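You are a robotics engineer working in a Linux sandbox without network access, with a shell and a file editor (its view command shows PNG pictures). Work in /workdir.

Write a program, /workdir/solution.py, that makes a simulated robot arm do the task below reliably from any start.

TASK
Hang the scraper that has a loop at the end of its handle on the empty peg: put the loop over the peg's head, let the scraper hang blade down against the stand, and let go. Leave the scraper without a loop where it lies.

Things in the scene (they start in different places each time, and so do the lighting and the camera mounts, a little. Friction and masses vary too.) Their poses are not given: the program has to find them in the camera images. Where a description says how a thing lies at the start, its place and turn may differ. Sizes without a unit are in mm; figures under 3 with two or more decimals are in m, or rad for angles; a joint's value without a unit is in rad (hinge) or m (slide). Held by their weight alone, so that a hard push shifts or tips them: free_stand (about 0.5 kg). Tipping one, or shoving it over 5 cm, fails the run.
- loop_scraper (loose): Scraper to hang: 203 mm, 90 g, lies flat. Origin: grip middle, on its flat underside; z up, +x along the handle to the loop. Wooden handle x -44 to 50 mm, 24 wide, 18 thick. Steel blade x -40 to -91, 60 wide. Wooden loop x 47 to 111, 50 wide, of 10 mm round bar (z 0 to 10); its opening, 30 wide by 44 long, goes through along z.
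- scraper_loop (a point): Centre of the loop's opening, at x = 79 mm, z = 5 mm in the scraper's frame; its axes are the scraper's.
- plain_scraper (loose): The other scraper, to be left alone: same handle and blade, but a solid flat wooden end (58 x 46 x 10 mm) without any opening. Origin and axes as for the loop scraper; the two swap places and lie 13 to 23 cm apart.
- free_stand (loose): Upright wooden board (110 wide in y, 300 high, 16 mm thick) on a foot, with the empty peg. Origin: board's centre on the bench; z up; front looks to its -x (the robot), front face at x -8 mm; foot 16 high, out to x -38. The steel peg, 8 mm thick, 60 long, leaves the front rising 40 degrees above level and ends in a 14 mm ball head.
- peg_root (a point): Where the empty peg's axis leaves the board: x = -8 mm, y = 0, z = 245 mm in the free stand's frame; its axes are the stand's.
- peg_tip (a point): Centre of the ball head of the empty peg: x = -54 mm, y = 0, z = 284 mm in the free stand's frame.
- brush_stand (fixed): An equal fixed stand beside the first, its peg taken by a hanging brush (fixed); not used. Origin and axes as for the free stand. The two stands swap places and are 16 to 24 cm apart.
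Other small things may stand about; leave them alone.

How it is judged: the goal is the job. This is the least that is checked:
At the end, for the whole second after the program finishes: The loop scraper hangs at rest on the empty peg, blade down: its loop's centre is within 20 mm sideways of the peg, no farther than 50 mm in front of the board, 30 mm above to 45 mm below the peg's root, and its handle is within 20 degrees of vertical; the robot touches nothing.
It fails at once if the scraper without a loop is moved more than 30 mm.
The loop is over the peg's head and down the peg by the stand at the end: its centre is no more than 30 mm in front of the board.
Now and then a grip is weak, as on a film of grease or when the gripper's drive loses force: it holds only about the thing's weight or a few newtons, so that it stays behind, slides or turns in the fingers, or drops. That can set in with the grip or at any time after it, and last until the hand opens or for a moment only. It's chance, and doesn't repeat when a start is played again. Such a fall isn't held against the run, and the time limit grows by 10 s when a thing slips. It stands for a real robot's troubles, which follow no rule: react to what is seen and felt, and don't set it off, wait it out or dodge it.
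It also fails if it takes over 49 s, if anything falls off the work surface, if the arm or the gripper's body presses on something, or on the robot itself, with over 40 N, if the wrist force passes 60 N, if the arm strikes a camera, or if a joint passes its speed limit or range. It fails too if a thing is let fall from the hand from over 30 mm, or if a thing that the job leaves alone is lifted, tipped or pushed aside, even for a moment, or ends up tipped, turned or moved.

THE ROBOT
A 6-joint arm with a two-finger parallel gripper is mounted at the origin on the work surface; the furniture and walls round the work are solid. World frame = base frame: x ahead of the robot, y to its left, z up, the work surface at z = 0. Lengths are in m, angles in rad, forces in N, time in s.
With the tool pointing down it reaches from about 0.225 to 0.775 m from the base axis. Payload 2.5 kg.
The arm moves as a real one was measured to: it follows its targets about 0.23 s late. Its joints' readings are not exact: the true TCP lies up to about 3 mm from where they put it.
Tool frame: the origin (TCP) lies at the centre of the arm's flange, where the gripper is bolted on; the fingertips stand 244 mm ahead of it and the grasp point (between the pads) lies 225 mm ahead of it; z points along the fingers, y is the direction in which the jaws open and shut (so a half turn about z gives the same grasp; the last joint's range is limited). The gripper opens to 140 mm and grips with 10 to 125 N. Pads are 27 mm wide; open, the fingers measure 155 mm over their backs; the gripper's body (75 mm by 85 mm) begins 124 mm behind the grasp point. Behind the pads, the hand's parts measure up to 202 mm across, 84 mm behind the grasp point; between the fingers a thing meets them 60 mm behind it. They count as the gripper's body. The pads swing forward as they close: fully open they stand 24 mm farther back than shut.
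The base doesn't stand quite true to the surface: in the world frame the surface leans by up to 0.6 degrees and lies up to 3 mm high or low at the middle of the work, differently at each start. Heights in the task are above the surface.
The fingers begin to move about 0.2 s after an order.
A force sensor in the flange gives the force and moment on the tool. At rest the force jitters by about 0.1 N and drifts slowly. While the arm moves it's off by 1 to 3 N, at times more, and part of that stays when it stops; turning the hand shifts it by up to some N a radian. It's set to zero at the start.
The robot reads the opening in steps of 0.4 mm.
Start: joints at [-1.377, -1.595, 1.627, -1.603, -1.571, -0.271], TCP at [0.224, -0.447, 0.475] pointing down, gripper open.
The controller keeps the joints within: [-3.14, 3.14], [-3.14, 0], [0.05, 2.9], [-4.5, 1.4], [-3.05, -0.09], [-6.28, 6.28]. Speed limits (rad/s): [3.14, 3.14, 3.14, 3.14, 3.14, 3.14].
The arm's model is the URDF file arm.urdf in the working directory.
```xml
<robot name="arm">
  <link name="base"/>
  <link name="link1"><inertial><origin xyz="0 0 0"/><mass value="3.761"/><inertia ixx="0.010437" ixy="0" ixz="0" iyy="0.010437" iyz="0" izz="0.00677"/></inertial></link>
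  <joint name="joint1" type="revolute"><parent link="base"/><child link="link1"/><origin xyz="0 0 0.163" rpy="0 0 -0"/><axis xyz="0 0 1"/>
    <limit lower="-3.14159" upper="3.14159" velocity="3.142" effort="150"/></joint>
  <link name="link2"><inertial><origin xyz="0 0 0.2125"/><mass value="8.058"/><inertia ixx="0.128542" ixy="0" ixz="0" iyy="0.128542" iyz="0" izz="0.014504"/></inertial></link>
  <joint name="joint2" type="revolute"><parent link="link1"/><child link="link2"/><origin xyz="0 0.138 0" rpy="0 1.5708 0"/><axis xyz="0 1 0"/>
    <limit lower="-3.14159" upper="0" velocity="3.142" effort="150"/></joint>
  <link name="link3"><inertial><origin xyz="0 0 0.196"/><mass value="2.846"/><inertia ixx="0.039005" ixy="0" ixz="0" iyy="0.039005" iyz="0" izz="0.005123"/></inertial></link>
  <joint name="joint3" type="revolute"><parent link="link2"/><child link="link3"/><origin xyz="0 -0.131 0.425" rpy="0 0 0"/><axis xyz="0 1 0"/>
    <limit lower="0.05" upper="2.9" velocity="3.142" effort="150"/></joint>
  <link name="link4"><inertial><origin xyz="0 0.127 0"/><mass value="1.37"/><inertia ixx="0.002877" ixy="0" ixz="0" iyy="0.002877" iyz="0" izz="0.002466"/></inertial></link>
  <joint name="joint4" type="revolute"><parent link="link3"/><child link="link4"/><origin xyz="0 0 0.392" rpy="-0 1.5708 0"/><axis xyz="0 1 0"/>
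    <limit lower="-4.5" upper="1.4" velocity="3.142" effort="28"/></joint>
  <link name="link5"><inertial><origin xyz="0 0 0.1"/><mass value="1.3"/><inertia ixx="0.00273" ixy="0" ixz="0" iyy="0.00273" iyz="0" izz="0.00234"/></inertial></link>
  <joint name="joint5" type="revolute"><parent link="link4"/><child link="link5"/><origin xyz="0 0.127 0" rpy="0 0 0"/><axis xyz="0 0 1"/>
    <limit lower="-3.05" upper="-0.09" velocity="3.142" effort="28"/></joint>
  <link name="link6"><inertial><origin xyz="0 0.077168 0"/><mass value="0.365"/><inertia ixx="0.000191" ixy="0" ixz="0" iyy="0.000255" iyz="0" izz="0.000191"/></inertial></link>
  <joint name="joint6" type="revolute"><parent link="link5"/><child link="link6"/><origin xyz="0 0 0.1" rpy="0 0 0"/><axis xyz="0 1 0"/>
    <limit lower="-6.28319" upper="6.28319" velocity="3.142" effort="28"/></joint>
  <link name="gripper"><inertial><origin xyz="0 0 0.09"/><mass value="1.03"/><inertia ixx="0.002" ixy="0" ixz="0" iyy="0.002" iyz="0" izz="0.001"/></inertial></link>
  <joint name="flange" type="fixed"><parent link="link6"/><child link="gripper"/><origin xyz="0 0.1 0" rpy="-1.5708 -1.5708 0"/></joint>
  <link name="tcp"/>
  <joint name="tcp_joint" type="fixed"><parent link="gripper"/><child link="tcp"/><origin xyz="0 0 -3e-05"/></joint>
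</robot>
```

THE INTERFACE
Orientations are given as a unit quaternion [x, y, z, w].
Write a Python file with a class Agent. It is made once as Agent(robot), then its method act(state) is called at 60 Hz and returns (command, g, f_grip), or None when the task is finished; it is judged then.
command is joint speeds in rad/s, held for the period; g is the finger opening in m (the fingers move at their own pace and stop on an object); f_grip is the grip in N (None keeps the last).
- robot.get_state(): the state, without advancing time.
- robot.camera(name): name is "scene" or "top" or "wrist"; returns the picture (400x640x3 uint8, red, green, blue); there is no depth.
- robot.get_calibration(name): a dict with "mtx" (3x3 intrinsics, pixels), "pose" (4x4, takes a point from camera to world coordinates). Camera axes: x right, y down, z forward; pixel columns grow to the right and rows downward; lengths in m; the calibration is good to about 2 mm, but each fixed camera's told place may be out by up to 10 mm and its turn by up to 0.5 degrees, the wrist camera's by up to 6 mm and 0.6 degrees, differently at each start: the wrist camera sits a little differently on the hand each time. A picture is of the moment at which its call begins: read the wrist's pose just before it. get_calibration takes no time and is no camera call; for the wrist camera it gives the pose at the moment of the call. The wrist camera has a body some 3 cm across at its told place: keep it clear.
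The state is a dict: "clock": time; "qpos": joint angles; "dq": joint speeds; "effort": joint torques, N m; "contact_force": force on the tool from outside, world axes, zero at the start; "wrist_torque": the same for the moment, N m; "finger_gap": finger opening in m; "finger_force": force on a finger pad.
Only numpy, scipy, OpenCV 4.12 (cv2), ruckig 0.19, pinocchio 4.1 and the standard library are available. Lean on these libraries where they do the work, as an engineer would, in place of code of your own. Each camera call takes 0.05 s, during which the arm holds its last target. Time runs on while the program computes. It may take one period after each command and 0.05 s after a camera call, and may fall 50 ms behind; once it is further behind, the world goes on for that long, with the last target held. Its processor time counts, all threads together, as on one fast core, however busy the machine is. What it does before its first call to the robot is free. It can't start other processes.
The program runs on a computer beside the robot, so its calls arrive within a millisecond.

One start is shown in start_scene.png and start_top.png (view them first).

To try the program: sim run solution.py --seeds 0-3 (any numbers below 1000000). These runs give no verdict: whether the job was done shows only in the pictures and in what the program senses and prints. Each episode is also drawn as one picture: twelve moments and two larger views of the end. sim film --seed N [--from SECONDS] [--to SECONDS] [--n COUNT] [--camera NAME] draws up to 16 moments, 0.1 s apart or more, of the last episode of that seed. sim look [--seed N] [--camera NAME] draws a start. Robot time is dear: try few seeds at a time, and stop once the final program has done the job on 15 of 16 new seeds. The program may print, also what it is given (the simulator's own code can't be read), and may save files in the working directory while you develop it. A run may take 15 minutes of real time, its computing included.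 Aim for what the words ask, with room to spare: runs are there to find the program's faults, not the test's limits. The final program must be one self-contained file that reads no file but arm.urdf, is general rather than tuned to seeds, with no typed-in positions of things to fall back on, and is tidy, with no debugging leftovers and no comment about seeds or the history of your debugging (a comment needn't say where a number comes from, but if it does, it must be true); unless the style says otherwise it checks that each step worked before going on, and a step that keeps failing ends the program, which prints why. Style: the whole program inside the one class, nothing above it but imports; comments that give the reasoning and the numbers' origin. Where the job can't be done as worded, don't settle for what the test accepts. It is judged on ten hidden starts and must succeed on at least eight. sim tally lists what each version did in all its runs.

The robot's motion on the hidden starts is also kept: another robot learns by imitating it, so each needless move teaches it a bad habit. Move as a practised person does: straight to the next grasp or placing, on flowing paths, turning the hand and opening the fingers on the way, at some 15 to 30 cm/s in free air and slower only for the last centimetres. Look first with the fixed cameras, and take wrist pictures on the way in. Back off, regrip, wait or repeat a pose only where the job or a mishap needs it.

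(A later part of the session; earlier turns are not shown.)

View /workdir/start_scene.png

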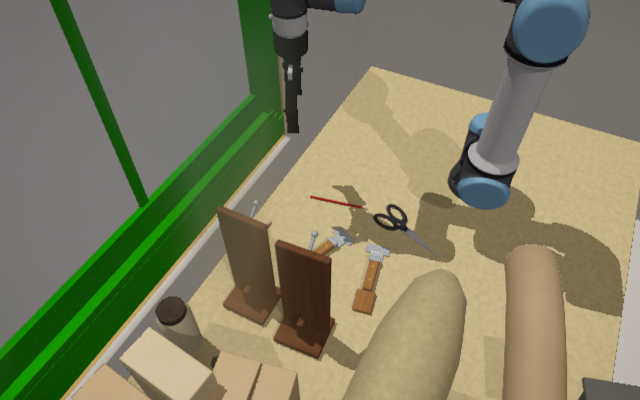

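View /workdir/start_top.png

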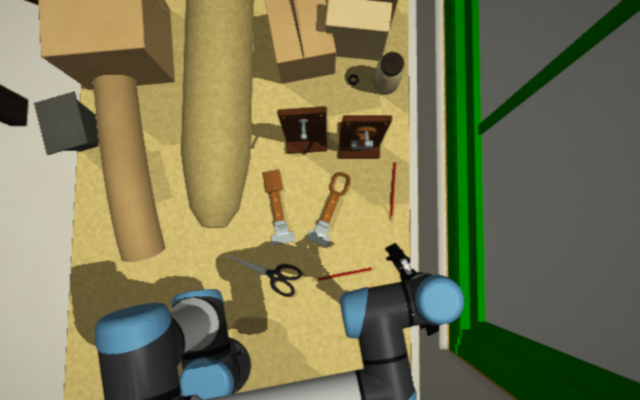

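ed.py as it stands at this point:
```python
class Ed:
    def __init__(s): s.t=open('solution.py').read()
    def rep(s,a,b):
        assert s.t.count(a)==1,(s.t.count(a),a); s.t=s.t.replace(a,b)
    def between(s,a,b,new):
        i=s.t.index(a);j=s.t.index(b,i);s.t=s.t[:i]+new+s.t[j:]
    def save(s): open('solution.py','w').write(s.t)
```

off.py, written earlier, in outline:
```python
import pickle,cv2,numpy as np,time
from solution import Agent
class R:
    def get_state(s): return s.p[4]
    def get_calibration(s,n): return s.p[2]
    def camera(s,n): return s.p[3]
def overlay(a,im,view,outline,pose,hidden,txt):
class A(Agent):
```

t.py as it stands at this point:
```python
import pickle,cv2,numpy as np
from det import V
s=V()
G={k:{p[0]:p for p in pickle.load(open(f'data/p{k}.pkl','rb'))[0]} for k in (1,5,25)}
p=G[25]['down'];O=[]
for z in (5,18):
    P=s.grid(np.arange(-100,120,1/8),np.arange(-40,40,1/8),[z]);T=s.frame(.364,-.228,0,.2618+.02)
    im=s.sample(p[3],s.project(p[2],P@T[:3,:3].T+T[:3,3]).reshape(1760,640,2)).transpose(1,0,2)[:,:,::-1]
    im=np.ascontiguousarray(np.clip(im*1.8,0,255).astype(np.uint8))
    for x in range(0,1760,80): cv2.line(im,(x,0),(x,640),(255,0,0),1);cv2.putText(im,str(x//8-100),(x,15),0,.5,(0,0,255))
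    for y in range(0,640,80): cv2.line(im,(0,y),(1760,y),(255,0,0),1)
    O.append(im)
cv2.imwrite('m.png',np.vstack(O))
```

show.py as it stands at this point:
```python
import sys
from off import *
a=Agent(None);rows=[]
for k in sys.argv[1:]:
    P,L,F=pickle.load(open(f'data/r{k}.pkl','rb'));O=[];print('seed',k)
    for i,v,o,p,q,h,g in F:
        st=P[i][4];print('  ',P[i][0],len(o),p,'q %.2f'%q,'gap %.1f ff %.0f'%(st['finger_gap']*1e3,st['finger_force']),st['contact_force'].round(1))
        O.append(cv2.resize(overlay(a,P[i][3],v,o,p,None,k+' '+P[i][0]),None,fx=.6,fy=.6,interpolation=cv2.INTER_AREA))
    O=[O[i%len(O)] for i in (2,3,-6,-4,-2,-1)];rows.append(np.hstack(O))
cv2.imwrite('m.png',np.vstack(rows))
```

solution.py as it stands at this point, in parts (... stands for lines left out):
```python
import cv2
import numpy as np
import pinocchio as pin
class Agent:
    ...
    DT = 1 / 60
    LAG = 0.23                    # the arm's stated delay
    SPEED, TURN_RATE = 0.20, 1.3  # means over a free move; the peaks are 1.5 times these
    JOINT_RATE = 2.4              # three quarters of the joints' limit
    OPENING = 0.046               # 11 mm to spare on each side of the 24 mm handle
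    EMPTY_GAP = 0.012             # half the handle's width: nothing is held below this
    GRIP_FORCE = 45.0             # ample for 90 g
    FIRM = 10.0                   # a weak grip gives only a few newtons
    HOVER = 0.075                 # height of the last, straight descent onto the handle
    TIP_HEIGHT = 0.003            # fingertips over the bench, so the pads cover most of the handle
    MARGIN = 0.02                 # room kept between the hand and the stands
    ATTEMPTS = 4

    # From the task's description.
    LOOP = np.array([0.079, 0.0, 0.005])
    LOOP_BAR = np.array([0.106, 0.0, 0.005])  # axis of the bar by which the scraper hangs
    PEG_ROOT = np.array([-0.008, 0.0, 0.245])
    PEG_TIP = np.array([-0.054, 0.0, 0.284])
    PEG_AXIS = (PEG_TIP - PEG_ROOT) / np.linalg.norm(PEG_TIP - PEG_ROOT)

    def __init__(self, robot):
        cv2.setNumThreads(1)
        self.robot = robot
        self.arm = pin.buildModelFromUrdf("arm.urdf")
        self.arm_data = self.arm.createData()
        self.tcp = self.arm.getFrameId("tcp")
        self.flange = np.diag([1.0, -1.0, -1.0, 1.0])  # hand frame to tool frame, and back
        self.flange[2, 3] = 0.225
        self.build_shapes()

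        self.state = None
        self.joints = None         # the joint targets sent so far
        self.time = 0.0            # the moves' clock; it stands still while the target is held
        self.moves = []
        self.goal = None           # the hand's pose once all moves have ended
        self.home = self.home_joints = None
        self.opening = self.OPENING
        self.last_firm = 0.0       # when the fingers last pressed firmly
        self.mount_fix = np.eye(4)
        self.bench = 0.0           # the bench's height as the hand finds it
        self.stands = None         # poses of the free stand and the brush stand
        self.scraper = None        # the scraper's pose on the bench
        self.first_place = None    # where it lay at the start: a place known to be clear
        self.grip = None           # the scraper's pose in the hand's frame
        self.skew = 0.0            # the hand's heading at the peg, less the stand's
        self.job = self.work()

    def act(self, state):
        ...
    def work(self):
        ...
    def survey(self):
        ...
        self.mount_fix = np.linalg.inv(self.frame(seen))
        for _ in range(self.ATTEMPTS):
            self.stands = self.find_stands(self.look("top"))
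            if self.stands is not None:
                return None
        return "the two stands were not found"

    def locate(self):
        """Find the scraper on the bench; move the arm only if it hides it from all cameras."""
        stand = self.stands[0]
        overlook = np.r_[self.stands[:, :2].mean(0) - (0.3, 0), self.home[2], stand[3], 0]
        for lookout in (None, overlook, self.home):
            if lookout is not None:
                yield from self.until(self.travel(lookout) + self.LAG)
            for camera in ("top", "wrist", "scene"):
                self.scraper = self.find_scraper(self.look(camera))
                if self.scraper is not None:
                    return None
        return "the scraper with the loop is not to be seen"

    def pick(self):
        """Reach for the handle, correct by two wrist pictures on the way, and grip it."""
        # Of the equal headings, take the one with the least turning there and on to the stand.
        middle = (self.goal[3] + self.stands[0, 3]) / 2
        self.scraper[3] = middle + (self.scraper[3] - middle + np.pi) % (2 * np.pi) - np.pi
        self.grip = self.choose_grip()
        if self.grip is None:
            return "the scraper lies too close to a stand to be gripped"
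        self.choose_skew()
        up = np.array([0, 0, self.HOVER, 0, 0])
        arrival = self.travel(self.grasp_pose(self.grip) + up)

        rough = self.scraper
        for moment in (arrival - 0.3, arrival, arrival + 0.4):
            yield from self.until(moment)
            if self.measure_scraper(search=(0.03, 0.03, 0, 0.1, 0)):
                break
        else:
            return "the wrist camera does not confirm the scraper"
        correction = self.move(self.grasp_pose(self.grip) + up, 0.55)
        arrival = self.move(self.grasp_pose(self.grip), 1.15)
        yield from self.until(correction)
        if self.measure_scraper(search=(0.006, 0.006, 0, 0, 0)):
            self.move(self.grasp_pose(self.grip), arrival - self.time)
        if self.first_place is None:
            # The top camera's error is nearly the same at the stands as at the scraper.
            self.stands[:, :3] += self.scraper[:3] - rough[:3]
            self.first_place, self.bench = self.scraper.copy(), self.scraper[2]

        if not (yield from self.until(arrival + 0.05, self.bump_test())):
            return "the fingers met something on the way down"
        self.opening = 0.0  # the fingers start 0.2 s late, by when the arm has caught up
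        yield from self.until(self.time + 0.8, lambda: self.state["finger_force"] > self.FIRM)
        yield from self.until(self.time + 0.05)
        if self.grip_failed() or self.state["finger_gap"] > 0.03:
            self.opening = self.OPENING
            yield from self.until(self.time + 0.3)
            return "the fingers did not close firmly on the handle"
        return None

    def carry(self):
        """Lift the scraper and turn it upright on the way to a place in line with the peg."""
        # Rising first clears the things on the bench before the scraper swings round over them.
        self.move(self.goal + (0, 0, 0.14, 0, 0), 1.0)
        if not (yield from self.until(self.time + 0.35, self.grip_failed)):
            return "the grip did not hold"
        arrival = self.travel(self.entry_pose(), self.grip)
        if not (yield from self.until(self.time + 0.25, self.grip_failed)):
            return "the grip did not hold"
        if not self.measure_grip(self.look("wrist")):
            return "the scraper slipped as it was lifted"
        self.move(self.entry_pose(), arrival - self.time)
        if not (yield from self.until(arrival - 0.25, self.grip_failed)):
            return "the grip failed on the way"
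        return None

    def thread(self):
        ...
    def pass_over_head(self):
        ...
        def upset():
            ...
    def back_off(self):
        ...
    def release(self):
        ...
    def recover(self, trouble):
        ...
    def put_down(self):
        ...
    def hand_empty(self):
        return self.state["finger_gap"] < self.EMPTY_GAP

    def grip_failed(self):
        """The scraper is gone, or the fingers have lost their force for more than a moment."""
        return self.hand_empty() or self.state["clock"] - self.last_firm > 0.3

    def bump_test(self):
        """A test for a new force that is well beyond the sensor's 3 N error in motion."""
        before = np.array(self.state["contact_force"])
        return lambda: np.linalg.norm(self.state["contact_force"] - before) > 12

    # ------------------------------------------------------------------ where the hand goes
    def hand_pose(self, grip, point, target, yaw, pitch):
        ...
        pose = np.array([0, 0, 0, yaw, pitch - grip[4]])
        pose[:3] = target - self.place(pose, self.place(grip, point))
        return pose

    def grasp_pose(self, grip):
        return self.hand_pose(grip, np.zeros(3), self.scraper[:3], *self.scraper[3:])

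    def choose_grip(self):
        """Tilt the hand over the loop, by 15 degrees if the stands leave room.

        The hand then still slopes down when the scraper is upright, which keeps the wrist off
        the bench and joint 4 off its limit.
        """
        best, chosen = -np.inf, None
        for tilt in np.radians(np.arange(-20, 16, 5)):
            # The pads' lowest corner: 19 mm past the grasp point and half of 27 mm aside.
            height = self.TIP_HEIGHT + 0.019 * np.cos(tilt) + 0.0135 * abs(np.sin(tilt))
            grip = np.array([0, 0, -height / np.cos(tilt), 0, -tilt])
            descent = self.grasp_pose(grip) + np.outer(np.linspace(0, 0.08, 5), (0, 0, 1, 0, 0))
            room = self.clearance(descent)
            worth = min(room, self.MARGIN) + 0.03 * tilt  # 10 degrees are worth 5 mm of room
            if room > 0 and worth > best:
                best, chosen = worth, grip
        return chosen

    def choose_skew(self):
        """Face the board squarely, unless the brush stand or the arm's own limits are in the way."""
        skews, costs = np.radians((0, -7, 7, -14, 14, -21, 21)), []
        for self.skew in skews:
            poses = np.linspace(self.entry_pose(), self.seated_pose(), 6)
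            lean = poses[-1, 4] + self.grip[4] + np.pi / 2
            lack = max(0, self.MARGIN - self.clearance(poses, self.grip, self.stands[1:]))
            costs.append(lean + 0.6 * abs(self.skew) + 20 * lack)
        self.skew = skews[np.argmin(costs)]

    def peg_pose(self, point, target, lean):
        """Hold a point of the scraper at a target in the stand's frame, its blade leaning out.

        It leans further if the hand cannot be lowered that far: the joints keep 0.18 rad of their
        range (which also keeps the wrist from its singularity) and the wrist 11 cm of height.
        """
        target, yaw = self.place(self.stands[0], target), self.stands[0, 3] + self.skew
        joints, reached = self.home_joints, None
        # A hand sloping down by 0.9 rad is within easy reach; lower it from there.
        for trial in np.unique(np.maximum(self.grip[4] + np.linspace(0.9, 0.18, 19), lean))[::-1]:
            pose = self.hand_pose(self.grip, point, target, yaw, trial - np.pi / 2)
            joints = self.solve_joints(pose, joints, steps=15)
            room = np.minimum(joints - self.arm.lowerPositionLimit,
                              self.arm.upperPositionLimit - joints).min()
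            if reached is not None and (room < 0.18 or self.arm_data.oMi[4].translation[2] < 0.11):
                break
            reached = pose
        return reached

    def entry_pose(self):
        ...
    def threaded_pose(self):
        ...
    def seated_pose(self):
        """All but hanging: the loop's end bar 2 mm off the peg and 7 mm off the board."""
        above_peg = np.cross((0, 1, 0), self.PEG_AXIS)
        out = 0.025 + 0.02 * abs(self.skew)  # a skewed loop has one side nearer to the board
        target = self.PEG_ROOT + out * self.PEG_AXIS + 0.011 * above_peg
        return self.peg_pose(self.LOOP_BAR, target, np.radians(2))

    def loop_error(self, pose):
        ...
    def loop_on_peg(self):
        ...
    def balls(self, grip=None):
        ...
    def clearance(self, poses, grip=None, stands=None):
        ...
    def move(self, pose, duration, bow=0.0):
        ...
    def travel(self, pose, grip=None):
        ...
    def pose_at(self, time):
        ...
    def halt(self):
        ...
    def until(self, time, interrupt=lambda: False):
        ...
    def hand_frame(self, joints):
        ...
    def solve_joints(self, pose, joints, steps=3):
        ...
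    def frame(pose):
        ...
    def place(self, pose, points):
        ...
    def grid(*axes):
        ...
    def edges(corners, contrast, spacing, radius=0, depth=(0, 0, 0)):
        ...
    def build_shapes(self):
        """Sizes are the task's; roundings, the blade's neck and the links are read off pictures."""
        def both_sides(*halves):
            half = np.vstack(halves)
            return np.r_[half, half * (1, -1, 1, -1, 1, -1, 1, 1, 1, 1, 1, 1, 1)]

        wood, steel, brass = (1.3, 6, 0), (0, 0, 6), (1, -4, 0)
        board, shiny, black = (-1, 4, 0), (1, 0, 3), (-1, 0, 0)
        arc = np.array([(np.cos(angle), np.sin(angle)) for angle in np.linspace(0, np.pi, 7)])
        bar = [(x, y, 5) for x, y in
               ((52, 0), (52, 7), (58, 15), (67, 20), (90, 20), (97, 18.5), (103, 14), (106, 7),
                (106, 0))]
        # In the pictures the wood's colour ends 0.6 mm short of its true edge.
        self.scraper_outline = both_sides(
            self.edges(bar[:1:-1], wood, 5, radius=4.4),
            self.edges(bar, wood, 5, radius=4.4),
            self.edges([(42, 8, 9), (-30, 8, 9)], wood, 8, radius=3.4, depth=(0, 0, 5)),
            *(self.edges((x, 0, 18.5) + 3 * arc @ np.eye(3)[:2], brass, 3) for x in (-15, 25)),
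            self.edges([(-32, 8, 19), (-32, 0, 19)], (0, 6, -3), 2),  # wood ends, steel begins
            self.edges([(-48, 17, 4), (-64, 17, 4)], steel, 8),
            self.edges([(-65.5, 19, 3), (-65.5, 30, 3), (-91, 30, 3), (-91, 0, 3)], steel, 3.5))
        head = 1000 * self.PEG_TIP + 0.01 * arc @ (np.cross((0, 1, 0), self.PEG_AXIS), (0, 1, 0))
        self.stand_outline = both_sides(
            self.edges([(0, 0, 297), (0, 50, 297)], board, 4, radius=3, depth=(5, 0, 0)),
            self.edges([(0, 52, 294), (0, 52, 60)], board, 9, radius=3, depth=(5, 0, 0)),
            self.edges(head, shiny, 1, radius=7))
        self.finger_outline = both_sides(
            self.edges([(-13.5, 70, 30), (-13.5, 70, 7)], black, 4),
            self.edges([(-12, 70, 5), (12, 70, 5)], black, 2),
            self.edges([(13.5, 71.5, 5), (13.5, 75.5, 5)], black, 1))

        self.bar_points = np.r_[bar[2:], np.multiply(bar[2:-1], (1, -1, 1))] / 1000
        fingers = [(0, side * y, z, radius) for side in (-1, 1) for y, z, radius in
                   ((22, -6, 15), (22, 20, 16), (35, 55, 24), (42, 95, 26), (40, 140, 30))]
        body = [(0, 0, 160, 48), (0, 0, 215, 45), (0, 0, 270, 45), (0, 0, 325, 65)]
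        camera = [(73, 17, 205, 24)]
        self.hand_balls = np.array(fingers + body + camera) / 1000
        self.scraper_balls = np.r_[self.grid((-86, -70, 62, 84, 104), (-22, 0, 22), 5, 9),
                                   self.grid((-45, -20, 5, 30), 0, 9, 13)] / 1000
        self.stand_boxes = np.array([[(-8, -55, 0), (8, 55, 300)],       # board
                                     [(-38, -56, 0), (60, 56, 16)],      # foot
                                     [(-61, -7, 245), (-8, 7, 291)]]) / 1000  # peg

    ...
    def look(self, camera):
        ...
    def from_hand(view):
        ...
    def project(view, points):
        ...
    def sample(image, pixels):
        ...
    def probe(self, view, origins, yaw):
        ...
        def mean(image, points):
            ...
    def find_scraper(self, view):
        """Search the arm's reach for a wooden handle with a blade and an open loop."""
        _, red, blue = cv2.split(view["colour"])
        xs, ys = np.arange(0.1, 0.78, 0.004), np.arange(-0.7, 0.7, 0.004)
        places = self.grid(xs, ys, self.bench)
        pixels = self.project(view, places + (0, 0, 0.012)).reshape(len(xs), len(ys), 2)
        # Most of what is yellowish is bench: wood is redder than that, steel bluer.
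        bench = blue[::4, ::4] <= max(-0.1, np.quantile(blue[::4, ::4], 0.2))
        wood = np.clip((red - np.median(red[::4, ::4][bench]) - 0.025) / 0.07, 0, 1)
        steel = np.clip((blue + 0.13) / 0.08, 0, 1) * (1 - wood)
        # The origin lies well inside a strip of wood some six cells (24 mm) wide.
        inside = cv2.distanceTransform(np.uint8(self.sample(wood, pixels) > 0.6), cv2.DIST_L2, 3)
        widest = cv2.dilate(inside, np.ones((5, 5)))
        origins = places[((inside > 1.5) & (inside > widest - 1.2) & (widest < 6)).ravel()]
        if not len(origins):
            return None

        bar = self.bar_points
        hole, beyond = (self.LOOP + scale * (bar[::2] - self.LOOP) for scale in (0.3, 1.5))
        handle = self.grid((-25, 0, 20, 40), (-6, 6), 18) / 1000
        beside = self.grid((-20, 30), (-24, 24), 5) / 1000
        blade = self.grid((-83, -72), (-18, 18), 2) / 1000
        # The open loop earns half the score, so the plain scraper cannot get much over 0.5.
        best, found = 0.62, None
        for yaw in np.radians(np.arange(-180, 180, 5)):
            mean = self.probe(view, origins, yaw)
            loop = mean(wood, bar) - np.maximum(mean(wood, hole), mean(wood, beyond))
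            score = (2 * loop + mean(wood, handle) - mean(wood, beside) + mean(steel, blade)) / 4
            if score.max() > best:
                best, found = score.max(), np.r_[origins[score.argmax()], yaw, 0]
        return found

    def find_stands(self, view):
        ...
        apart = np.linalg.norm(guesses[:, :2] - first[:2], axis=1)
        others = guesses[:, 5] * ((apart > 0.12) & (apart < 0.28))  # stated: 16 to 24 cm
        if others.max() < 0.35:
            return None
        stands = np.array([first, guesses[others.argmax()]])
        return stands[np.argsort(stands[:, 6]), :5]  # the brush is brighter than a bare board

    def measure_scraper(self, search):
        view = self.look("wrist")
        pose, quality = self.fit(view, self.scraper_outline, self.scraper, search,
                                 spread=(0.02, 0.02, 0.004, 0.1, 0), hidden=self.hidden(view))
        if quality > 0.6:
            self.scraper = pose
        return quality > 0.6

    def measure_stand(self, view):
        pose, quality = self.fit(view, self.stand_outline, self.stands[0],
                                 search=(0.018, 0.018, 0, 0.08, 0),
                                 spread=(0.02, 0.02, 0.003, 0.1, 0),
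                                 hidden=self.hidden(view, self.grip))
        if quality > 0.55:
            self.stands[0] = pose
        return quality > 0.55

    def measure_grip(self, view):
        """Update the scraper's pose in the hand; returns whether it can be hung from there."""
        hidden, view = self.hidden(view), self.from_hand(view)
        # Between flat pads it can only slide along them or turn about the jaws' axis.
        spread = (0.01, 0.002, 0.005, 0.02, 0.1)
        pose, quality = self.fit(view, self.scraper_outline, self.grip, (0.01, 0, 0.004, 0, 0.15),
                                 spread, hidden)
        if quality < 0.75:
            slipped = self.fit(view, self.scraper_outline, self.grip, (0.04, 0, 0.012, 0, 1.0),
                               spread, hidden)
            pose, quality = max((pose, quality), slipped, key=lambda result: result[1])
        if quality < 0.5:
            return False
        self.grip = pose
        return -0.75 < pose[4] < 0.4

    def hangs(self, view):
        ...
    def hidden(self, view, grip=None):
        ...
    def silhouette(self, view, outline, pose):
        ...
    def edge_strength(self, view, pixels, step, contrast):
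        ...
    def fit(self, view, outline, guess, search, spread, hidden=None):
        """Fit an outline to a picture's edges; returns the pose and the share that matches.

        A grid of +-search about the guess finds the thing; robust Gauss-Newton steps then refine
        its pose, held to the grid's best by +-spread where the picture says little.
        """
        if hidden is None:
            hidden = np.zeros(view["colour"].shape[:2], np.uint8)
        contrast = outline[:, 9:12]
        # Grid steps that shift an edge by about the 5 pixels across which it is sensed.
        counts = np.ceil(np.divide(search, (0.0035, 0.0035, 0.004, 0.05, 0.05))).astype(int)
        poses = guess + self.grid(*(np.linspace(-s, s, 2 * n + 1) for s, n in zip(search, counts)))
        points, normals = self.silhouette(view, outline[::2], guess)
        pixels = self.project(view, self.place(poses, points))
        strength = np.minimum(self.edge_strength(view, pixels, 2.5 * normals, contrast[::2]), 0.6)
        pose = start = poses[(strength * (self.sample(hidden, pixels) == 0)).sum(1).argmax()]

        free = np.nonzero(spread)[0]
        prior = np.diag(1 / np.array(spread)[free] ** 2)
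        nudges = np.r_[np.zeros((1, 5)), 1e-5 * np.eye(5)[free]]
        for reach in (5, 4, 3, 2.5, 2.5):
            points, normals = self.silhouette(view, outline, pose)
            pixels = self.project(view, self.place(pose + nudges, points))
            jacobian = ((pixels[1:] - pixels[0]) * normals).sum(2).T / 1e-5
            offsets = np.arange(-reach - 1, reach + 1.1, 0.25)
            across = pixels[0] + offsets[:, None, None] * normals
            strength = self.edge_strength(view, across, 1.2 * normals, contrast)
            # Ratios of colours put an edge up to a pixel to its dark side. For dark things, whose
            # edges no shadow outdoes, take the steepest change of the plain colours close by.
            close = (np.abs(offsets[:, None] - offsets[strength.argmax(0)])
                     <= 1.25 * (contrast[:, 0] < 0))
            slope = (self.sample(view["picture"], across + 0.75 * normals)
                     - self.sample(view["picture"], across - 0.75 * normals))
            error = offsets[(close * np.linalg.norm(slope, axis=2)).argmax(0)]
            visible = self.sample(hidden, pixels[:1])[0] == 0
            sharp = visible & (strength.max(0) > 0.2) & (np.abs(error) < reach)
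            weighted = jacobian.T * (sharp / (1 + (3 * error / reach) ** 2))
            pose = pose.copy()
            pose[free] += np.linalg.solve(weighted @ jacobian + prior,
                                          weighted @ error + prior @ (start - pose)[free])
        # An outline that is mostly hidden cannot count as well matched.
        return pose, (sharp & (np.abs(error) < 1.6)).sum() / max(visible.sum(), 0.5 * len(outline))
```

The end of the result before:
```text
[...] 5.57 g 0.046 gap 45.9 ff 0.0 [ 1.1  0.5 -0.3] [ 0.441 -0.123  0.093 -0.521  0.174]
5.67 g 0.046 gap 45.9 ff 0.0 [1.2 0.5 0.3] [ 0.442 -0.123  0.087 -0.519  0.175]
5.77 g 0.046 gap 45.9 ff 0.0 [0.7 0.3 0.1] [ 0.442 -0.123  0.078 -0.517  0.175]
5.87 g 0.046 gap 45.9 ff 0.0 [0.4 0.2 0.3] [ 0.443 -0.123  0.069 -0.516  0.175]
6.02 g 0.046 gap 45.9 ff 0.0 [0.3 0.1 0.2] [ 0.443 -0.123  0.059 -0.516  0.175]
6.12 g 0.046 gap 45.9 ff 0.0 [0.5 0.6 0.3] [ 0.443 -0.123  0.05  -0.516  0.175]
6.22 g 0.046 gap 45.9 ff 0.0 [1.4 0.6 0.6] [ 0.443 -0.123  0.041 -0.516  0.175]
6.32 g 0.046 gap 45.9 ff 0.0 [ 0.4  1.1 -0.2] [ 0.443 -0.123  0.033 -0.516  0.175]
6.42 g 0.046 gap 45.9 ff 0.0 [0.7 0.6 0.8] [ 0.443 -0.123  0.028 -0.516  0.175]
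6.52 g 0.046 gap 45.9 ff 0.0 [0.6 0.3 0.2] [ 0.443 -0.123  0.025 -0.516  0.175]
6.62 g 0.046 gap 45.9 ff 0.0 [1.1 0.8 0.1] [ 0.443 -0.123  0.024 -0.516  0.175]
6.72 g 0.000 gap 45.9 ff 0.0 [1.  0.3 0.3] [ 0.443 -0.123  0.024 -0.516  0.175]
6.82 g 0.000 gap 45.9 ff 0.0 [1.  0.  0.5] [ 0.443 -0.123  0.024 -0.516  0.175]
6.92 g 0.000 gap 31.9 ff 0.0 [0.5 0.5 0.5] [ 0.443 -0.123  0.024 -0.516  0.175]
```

```bash
cd /workdir; python3 - <<'E'
from ed import Ed
e=Ed()
e.between("    def locate(self):","    def carry(self):",'''    def locate(self):
        """Find the scraper on the bench; move the arm only if no camera has a clear view of it."""
        overlook = np.r_[self.stands[0, :2] - (0.28, 0), self.home[2], self.stands[0, 3], 0]
        best, self.scraper = 0.3, None
        for lookout in (None, overlook):
            if lookout is not None:
                yield from self.until(self.travel(lookout) + self.LAG)
            for camera in ("top", "wrist", "scene"):
                pose, score = self.find_scraper(self.look(camera))
                if score > best:
                    best, self.scraper = score, pose
                if best > 0.62:  # more than the plain scraper can score
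                    return None
        # Fallen onto something, it scores less; the close look in pick() will tell.
        return "the scraper with the loop is not to be seen" if self.scraper is None else None

    def pick(self):
        """Reach for the handle, correct by two wrist pictures on the way, and grip it."""
        # Of the equal headings, take the one with the least turning there and on to the stand.
        middle = (self.goal[3] + self.stands[0, 3]) / 2
        self.scraper[3] = middle + (self.scraper[3] - middle + np.pi) % (2 * np.pi) - np.pi
        self.grip = self.choose_grip()
        if self.grip is None:
            return "the scraper lies too close to a stand to be gripped"
        self.choose_skew()
        up = np.array([0, 0, self.HOVER, 0, 0])
        arrival = self.travel(self.grasp_pose(self.grip) + up)

        rough = self.scraper
        for moment in (arrival - 0.3, arrival, arrival + 0.4):
            yield from self.until(moment)
            view = self.look("wrist")
            if self.measure_scraper(view, self.possible_lies(), (0.03, 0.03, 0, 0.1, 0)):
                break
        else:
            self.false_finds.append(rough)
            return "the wrist camera does not confirm the scraper"
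        if self.first_place is not None:  # it has fallen, so it may lie tilted or among things
            grip = self.choose_grip(view)
            self.grip = self.grip if grip is None else grip
        correction = self.move(self.grasp_pose(self.grip) + up, 0.55)
        arrival = self.move(self.grasp_pose(self.grip), 1.15)
        yield from self.until(correction)
        if self.measure_scraper(self.look("wrist"), [(self.scraper, self.flipped)],
                                (0.006, 0.006, 0, 0, 0)):
            self.move(self.grasp_pose(self.grip), arrival - self.time)
        if self.first_place is None:
            # The top camera's error is nearly the same at the stands as at the scraper.
            self.stands[:, :3] += self.scraper[:3] - rough[:3]
            self.first_place, self.bench = self.scraper.copy(), self.scraper[2]
        self.false_finds = []

        if not (yield from self.until(arrival + 0.05, self.bump_test(8))):
            self.tip_height += 0.003
            return "the fingers met something on the way down"
        self.opening = 0.0  # the fingers start 0.2 s late, by when the arm has caught up
        yield from self.until(self.time + 0.8, lambda: self.state["finger_force"] > self.FIRM)
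        yield from self.until(self.time + 0.05)
        if self.grip_failed() or self.state["finger_gap"] > 0.03:
            self.opening = self.OPENING
            yield from self.until(self.time + 0.3)
            return "the fingers did not close firmly on the handle"
        return None

''')
e.rep("    TIP_HEIGHT = 0.003            # fingertips over the bench, so the pads cover most of the handle\n","")
e.rep("        self.skew = 0.0 ","""        self.flipped = False       # whether a fall has left it underside up
        self.false_finds = []      # poses at which a close look showed no loop
        self.tip_height = 0.003    # fingertips over the bench: the pads cover most of the handle
        self.skew = 0.0 """)
e.rep("    ATTEMPTS = 4\n","    ATTEMPTS = 5\n")
e.rep("    PEG_ROOT = np","""    # Underside up, the scraper keeps its frame at the loop; the handle then reaches this far below.
    FLIP_DEPTH = 0.008
    PEG_ROOT = np""")
e.between("    def choose_grip","    def choose_skew",'''    def choose_grip(self, view=None):
        """Take the handle's middle, the hand tilted over the loop by 15 degrees if there is room.

        The hand then still slopes down when the scraper is upright, which keeps the wrist off
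        the bench and joint 4 off its limit. Given a view, the fingers also avoid what it shows.
        """
        best, chosen = -np.inf, None
        # The 27 mm pads fit between ferrule and loop from x = -15 to 30 mm.
        shifts = (0,) if self.first_place is None else (0, -0.015, 0.015, 0.03)
        for tilt, shift in self.grid(np.radians(np.arange(-30, 16, 5)), shifts):
            # The pads' lowest corner: 19 mm past the grasp point and half of 27 mm aside.
            height = (self.tip_height + 0.019 * np.cos(tilt) + 0.0135 * abs(np.sin(tilt))
                      - self.flipped * self.FLIP_DEPTH)
            grip = np.array([0, 0, 0, 0, -tilt])
            grip[:3] = -self.place(grip, np.array([shift + 0.015 * np.sin(tilt), 0, height]))
            descent = self.grasp_pose(grip) + np.outer(np.linspace(0, 0.08, 5), (0, 0, 1, 0, 0))
            room = self.clearance(descent)
            # 10 degrees of tilt are worth 5 mm of room.
            worth = min(room, self.MARGIN) + 0.03 * tilt - 0.1 * abs(shift)
            if view is not None:
                worth -= 0.05 * self.clutter(view, shift)
            if room > 0 and worth > best:
                best, chosen = worth, grip
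        return chosen

''')
e.rep("""        for trial in np.unique(np.maximum(self.grip[4] + np.linspace(0.9, 0.18, 19), lean))[::-1]:""","""        # A skewed hand swings out over whatever lies beside the stands, so it stays steeper.
        slopes = np.linspace(0.9, 0.18 + 0.35 * abs(self.skew), 19)
        for trial in np.unique(np.maximum(self.grip[4] + slopes, lean))[::-1]:""")
e.rep("""        out = 0.025 + 0.02 * abs(self.skew)  # a skewed loop has one side nearer to the board
""","""        # A skewed loop has one side nearer to the board, and a flipped scraper its handle.
        out = 0.025 + 0.02 * abs(self.skew) + self.flipped * self.FLIP_DEPTH
""")
e.rep("def bump_test(self):","def bump_test(self, limit=12):")
e.rep("- before) > 12","- before) > limit")
e.between("        # In the pictures the wood's colour","        head = 1000",'''        def scraper(ferrule, blade, *rivets):
            neck = [(-48, 17, blade + 1), (-64, 17, blade + 1)]
            tip = [(-65.5, 19, blade), (-65.5, 30, blade), (-91, 30, blade), (-91, 0, blade)]
            return both_sides(
                opening, self.edges(bar[:1:-1], wood, 5, radius=4.4),
                self.edges([(42, 8, ferrule - 10), (-30, 8, ferrule - 10)], wood, 8, radius=3.4,
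                           depth=(0, 0, 5)),
                *(self.edges((x, 0, 18.5) + 3 * arc @ np.eye(3)[:2], brass, 3) for x in rivets),
                self.edges([(-32, 8, ferrule), (-32, 0, ferrule)], (0, 6, -3), 2),  # wood on steel
                self.edges(neck, steel, 8), self.edges(tip, steel, 3.5))

        # In the pictures the wood's colour ends 0.6 mm short of its true edge.
        opening = self.edges(bar, wood, 5, radius=4.4)
        self.opening_outline = both_sides(opening)
        self.scraper_outlines = {False: scraper(19, 3, -15, 25), True: scraper(11, 9)}  # by flipped
''')
e.rep("""        if not len(origins):
            return None
""","""        if not len(origins):
            return None, 0.0
""")
e.rep("best, found = 0.62, None","best, found = 0.0, None")
e.rep("""            if score.max() > best:
                best, found = score.max(), np.r_[origins[score.argmax()], yaw, 0]
        return found
""","""            for false in self.false_finds:
                if np.cos(yaw - false[3]) > 0.95:
                    score[np.linalg.norm(origins - false[:3], axis=1) < 0.025] -= 0.2
            if score.max() > best:
                best, found = score.max(), np.r_[origins[score.argmax()], yaw, 0]
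        return found, best
""")
e.rep("with a blade and an open loop.\"\"\"","with a blade and an open loop.\n\n        Returns the likeliest pose and its score, which is 1 for a perfect match.\n        \"\"\"")
e.between("    def measure_scraper","    def measure_stand",'''    def possible_lies(self):
        """Pairs of pose and flippedness: flat at first, but after a fall either end may be up."""
        if self.first_place is None:
            return [(self.scraper, False)]
        # The low end rests on the bench, about 0.1 m from the origin.
        return [(self.scraper + (0, 0, 0.1 * abs(pitch) + flipped * self.FLIP_DEPTH, 0, pitch), flipped)
                for pitch in (0, -0.12, 0.12, -0.24, 0.24) for flipped in (False, True)]

    def measure_scraper(self, view, lies, search):
        """Update the lying scraper's pose; returns whether it is there, with its opening."""
        hidden, best = self.hidden(view), 0.0
        spread = (0.02, 0.02, 0.004, 0.1, 0 if self.first_place is None else 0.1)
        for guess, flipped in lies:
            pose, quality = self.fit(view, self.scraper_outlines[flipped], guess, search, spread, hidden)
            # The plain scraper matches most of the outline too, but not the opening's edge.
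            _, opening = self.fit(view, self.opening_outline, pose, np.zeros(5), np.zeros(5), hidden)
            if quality > max(best, 0.6) and opening > 0.45:
                best, self.scraper, self.flipped = quality, pose, flipped
            if best > 0.9:
                break
        return best > 0

    def clutter(self, view, shift):
        """The share of the fingers' landing places that has not the bench's colour."""
        spots = self.grid((-13, -6, 0, 6, 13), (-32, -26, -20, 20, 26, 32), 5) / 1000 + (shift, 0, 0)
        seen = self.sample(view["colour"], self.project(view, self.place(self.scraper, spots))[None])[0]
        bench = np.median(view["colour"][:200:10, ::10], axis=(0, 1))  # above the fingers
        return np.mean(np.abs(seen - bench)[:, 1:].max(1) > 0.07)

''')
e.t=e.t.replace("self.fit(view, self.scraper_outline, self.grip,","self.fit(view, outline, self.grip,")
e.rep("        spread = (0.01, 0.002, 0.005, 0.02, 0.1)\n","        outline, spread = self.scraper_outlines[self.flipped], (0.01, 0.002, 0.005, 0.02, 0.1)\n")
e.rep("self.fit(view, self.scraper_outline,\n","self.fit(view, self.scraper_outlines[self.flipped],\n")
e.rep("strength.max(0) > 0.2","strength.max(0) > self.TH")
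e.rep("    DT = 1","    TH = .2\n    DT = 1")
e.save()
E
cat > t.py <<'E'
from off import *
def load(k,C=Agent):
    P,L,F=pickle.load(open(f'data/r{k}.pkl','rb'));r=R();a=C(r)
    r.p=P[0];seen,q=Agent.fit(a,a.from_hand(a.look('wrist')),a.finger_outline,np.zeros(5),(.008,.008,.005,0,0),(.006,.006,.005,.01,0));a.mount_fix=np.linalg.inv(a.frame(seen));return P,F,r,a
class Q(Agent):
    def fit(s,*a,**k): p,s.q=super().fit(*a,**k);return p,s.q
if __name__=='__main__':
  for th in (.2,.14,.1):
    for k in (0,1,2,3,15,28):
        P,F,r,a=load(k,Q);a.TH=th;S=[f for f in F if len(f[2])==88][-1][3];r.p=P[-1];v=a.look('wrist');qs=[]
        for d in ((0,0,0),(0,.03,-.04),(0,-.035,0),(0,0,-.05)): a.stands=np.array([S+np.r_[d,0,0]]);a.hangs(v);qs.append(a.q)
        print(th,k,np.round(qs,2))
  for k in (12,32):
    P,F,r,a=load(k);a.first_place=1
    for p in P[5:14]:
        r.p=p;v=a.look(p[1]);t=time.time();a.scraper,sc=a.find_scraper(v);print(k,p[0],p[1],a.scraper,sc,round(time.time()-t,2))
        if p[1]=='wrist' and sc>.3: t=time.time();print('    ',a.measure_scraper(v,a.possible_lies(),(.03,.03,0,.1,0)),a.scraper,a.flipped,round(time.time()-t,2),[a.clutter(v,s).round(2) for s in (-.015,0,.015,.03)])
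  P,F,r,a=load(15)
  cv2.imwrite('m.png',np.hstack([overlay(a,P[i][3],v,o,p,h,'') for i,v,o,p,q,h,g in (F[5],F[7],F[-1])]))
E
OMP_NUM_THREADS=1 python3 t.py
```

View /workdir/m.png

```text
0.2 0 [0.63 0.16 0.24 0.24]
0.2 1 [0.87 0.27 0.25 0.18]
0.2 2 [0.81 0.27 0.28 0.17]
0.2 3 [0.6  0.22 0.21 0.22]
0.2 15 [0.46 0.1  0.28 0.19]
0.2 28 [0.8  0.29 0.25 0.19]
0.14 0 [0.63 0.23 0.29 0.32]
0.14 1 [0.87 0.26 0.25 0.22]
0.14 2 [0.8  0.27 0.25 0.24]
0.14 3 [0.67 0.24 0.24 0.23]
0.14 15 [0.5  0.18 0.34 0.23]
0.14 28 [0.81 0.35 0.29 0.27]
0.1 0 [0.63 0.32 0.28 0.44]
0.1 1 [0.87 0.36 0.3  0.26]
0.1 2 [0.81 0.47 0.32 0.35]
0.1 3 [0.67 0.37 0.26 0.31]
0.1 15 [0.49 0.28 0.39 0.34]
0.1 28 [0.81 0.46 0.35 0.35]
12 4.5 wrist [ 0.516  -0.176   0.     -1.9199  0.    ] 0.75785005 0.08
     False [ 0.516  -0.176   0.     -1.9199  0.    ] False 0.15 [np.float64(0.23), np.float64(0.03), np.float64(0.0), np.float64(0.13)]
12 5.9 wrist [ 0.44   -0.32    0.     -0.9599  0.    ] 0.8369382 0.04
     True [ 0.4396 -0.3172  0.033  -1.0139  0.2386] True 0.18 [np.float64(0.47), np.float64(0.67), np.float64(0.8), np.float64(0.93)]
12 6.3 top [ 0.44   -0.308   0.     -1.2217  0.    ] 0.6004487 0.05
12 6.3 wrist [ 0.48   -0.348   0.     -1.4835  0.    ] 0.6092715 0.04
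     False [ 0.48   -0.348   0.     -1.4835  0.    ] True 0.17 [np.float64(1.0), np.float64(0.97), np.float64(0.57), np.float64(0.27)]
12 7.3 wrist [ 0.44   -0.312   0.     -1.2217  0.    ] 0.82111025 0.04
     True [ 0.4423 -0.3065  0.0121 -1.2601 -0.1657] False 0.02 [np.float64(0.37), np.float64(0.13), np.float64(0.17), np.float64(0.6)]
12 7.6 wrist [ 0.44  -0.304  0.    -1.309  0.   ] 0.88550305 0.04
     True [ 0.442  -0.3062  0.012  -1.2599 -0.1475] False 0.02 [np.float64(0.2), np.float64(0.4), np.float64(0.47), np.float64(0.73)]
12 8.1 wrist [ 0.444 -0.304  0.    -1.309  0.   ] 0.86023945 0.03
     True [ 0.442  -0.3062  0.0122 -1.2585 -0.1524] False 0.02 [np.float64(0.47), np.float64(0.5), np.float64(0.5), np.float64(0.7)]
12 8.1 top [ 0.448 -0.3    0.    -1.309  0.   ] 0.7672777 0.05
12 8.7 wrist [ 0.436  -0.304   0.     -1.2217  0.    ] 0.8483764 0.04
     True [ 0.4417 -0.3058  0.0111 -1.2615 -0.1428] False 0.02 [np.float64(0.5), np.float64(0.47), np.float64(0.37), np.float64(0.6)]
32 4.1 wrist [ 0.404 -0.236  0.     0.     0.   ] 0.715851 0.09
     True [ 0.3942 -0.2335  0.0393  0.0395 -0.2314] True 0.19 [np.float64(0.57), np.float64(0.17), np.float64(0.0), np.float64(0.0)]
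32 5.5 wrist [ 0.484  -0.38    0.      0.4363  0.    ] 0.5793003 0.04
     False [ 0.484  -0.38    0.      0.4363  0.    ] True 0.14 [np.float64(0.53), np.float64(0.7), np.float64(0.87), np.float64(0.63)]
32 5.5 wrist [ 0.468  -0.384   0.     -0.0873  0.    ] 0.5776601 0.06
     False [ 0.468  -0.384   0.     -0.0873  0.    ] True 0.19 [np.float64(0.87), np.float64(0.6), np.float64(0.5), np.float64(0.5)]
32 6.0 top [ 0.464  -0.38    0.      0.1745  0.    ] 0.56176865 0.06
32 6.0 wrist [ 0.472  -0.4     0.      0.2618  0.    ] 0.63833296 0.04
     True [ 0.4636 -0.3994  0.0014  0.2346 -0.1172] False 0.02 [np.float64(0.9), np.float64(0.7), np.float64(0.5), np.float64(0.5)]
32 6.1 scene [ 0.244  -0.36    0.      1.6581  0.    ] 0.44917226 0.03
32 7.8 top [ 0.46   -0.376   0.      0.1745  0.    ] 0.58035713 0.06
32 7.8 wrist [ 0.412  -0.348   0.     -0.4363  0.    ] 0.5 0.07
     False [ 0.412  -0.348   0.     -0.4363  0.    ] False 0.16 [np.float64(0.0), np.float64(0.0), np.float64(0.0), np.float64(0.03)]
32 7.9 scene [ 0.404  -0.352   0.     -0.4363  0.    ] 0.43196484 0.03
```

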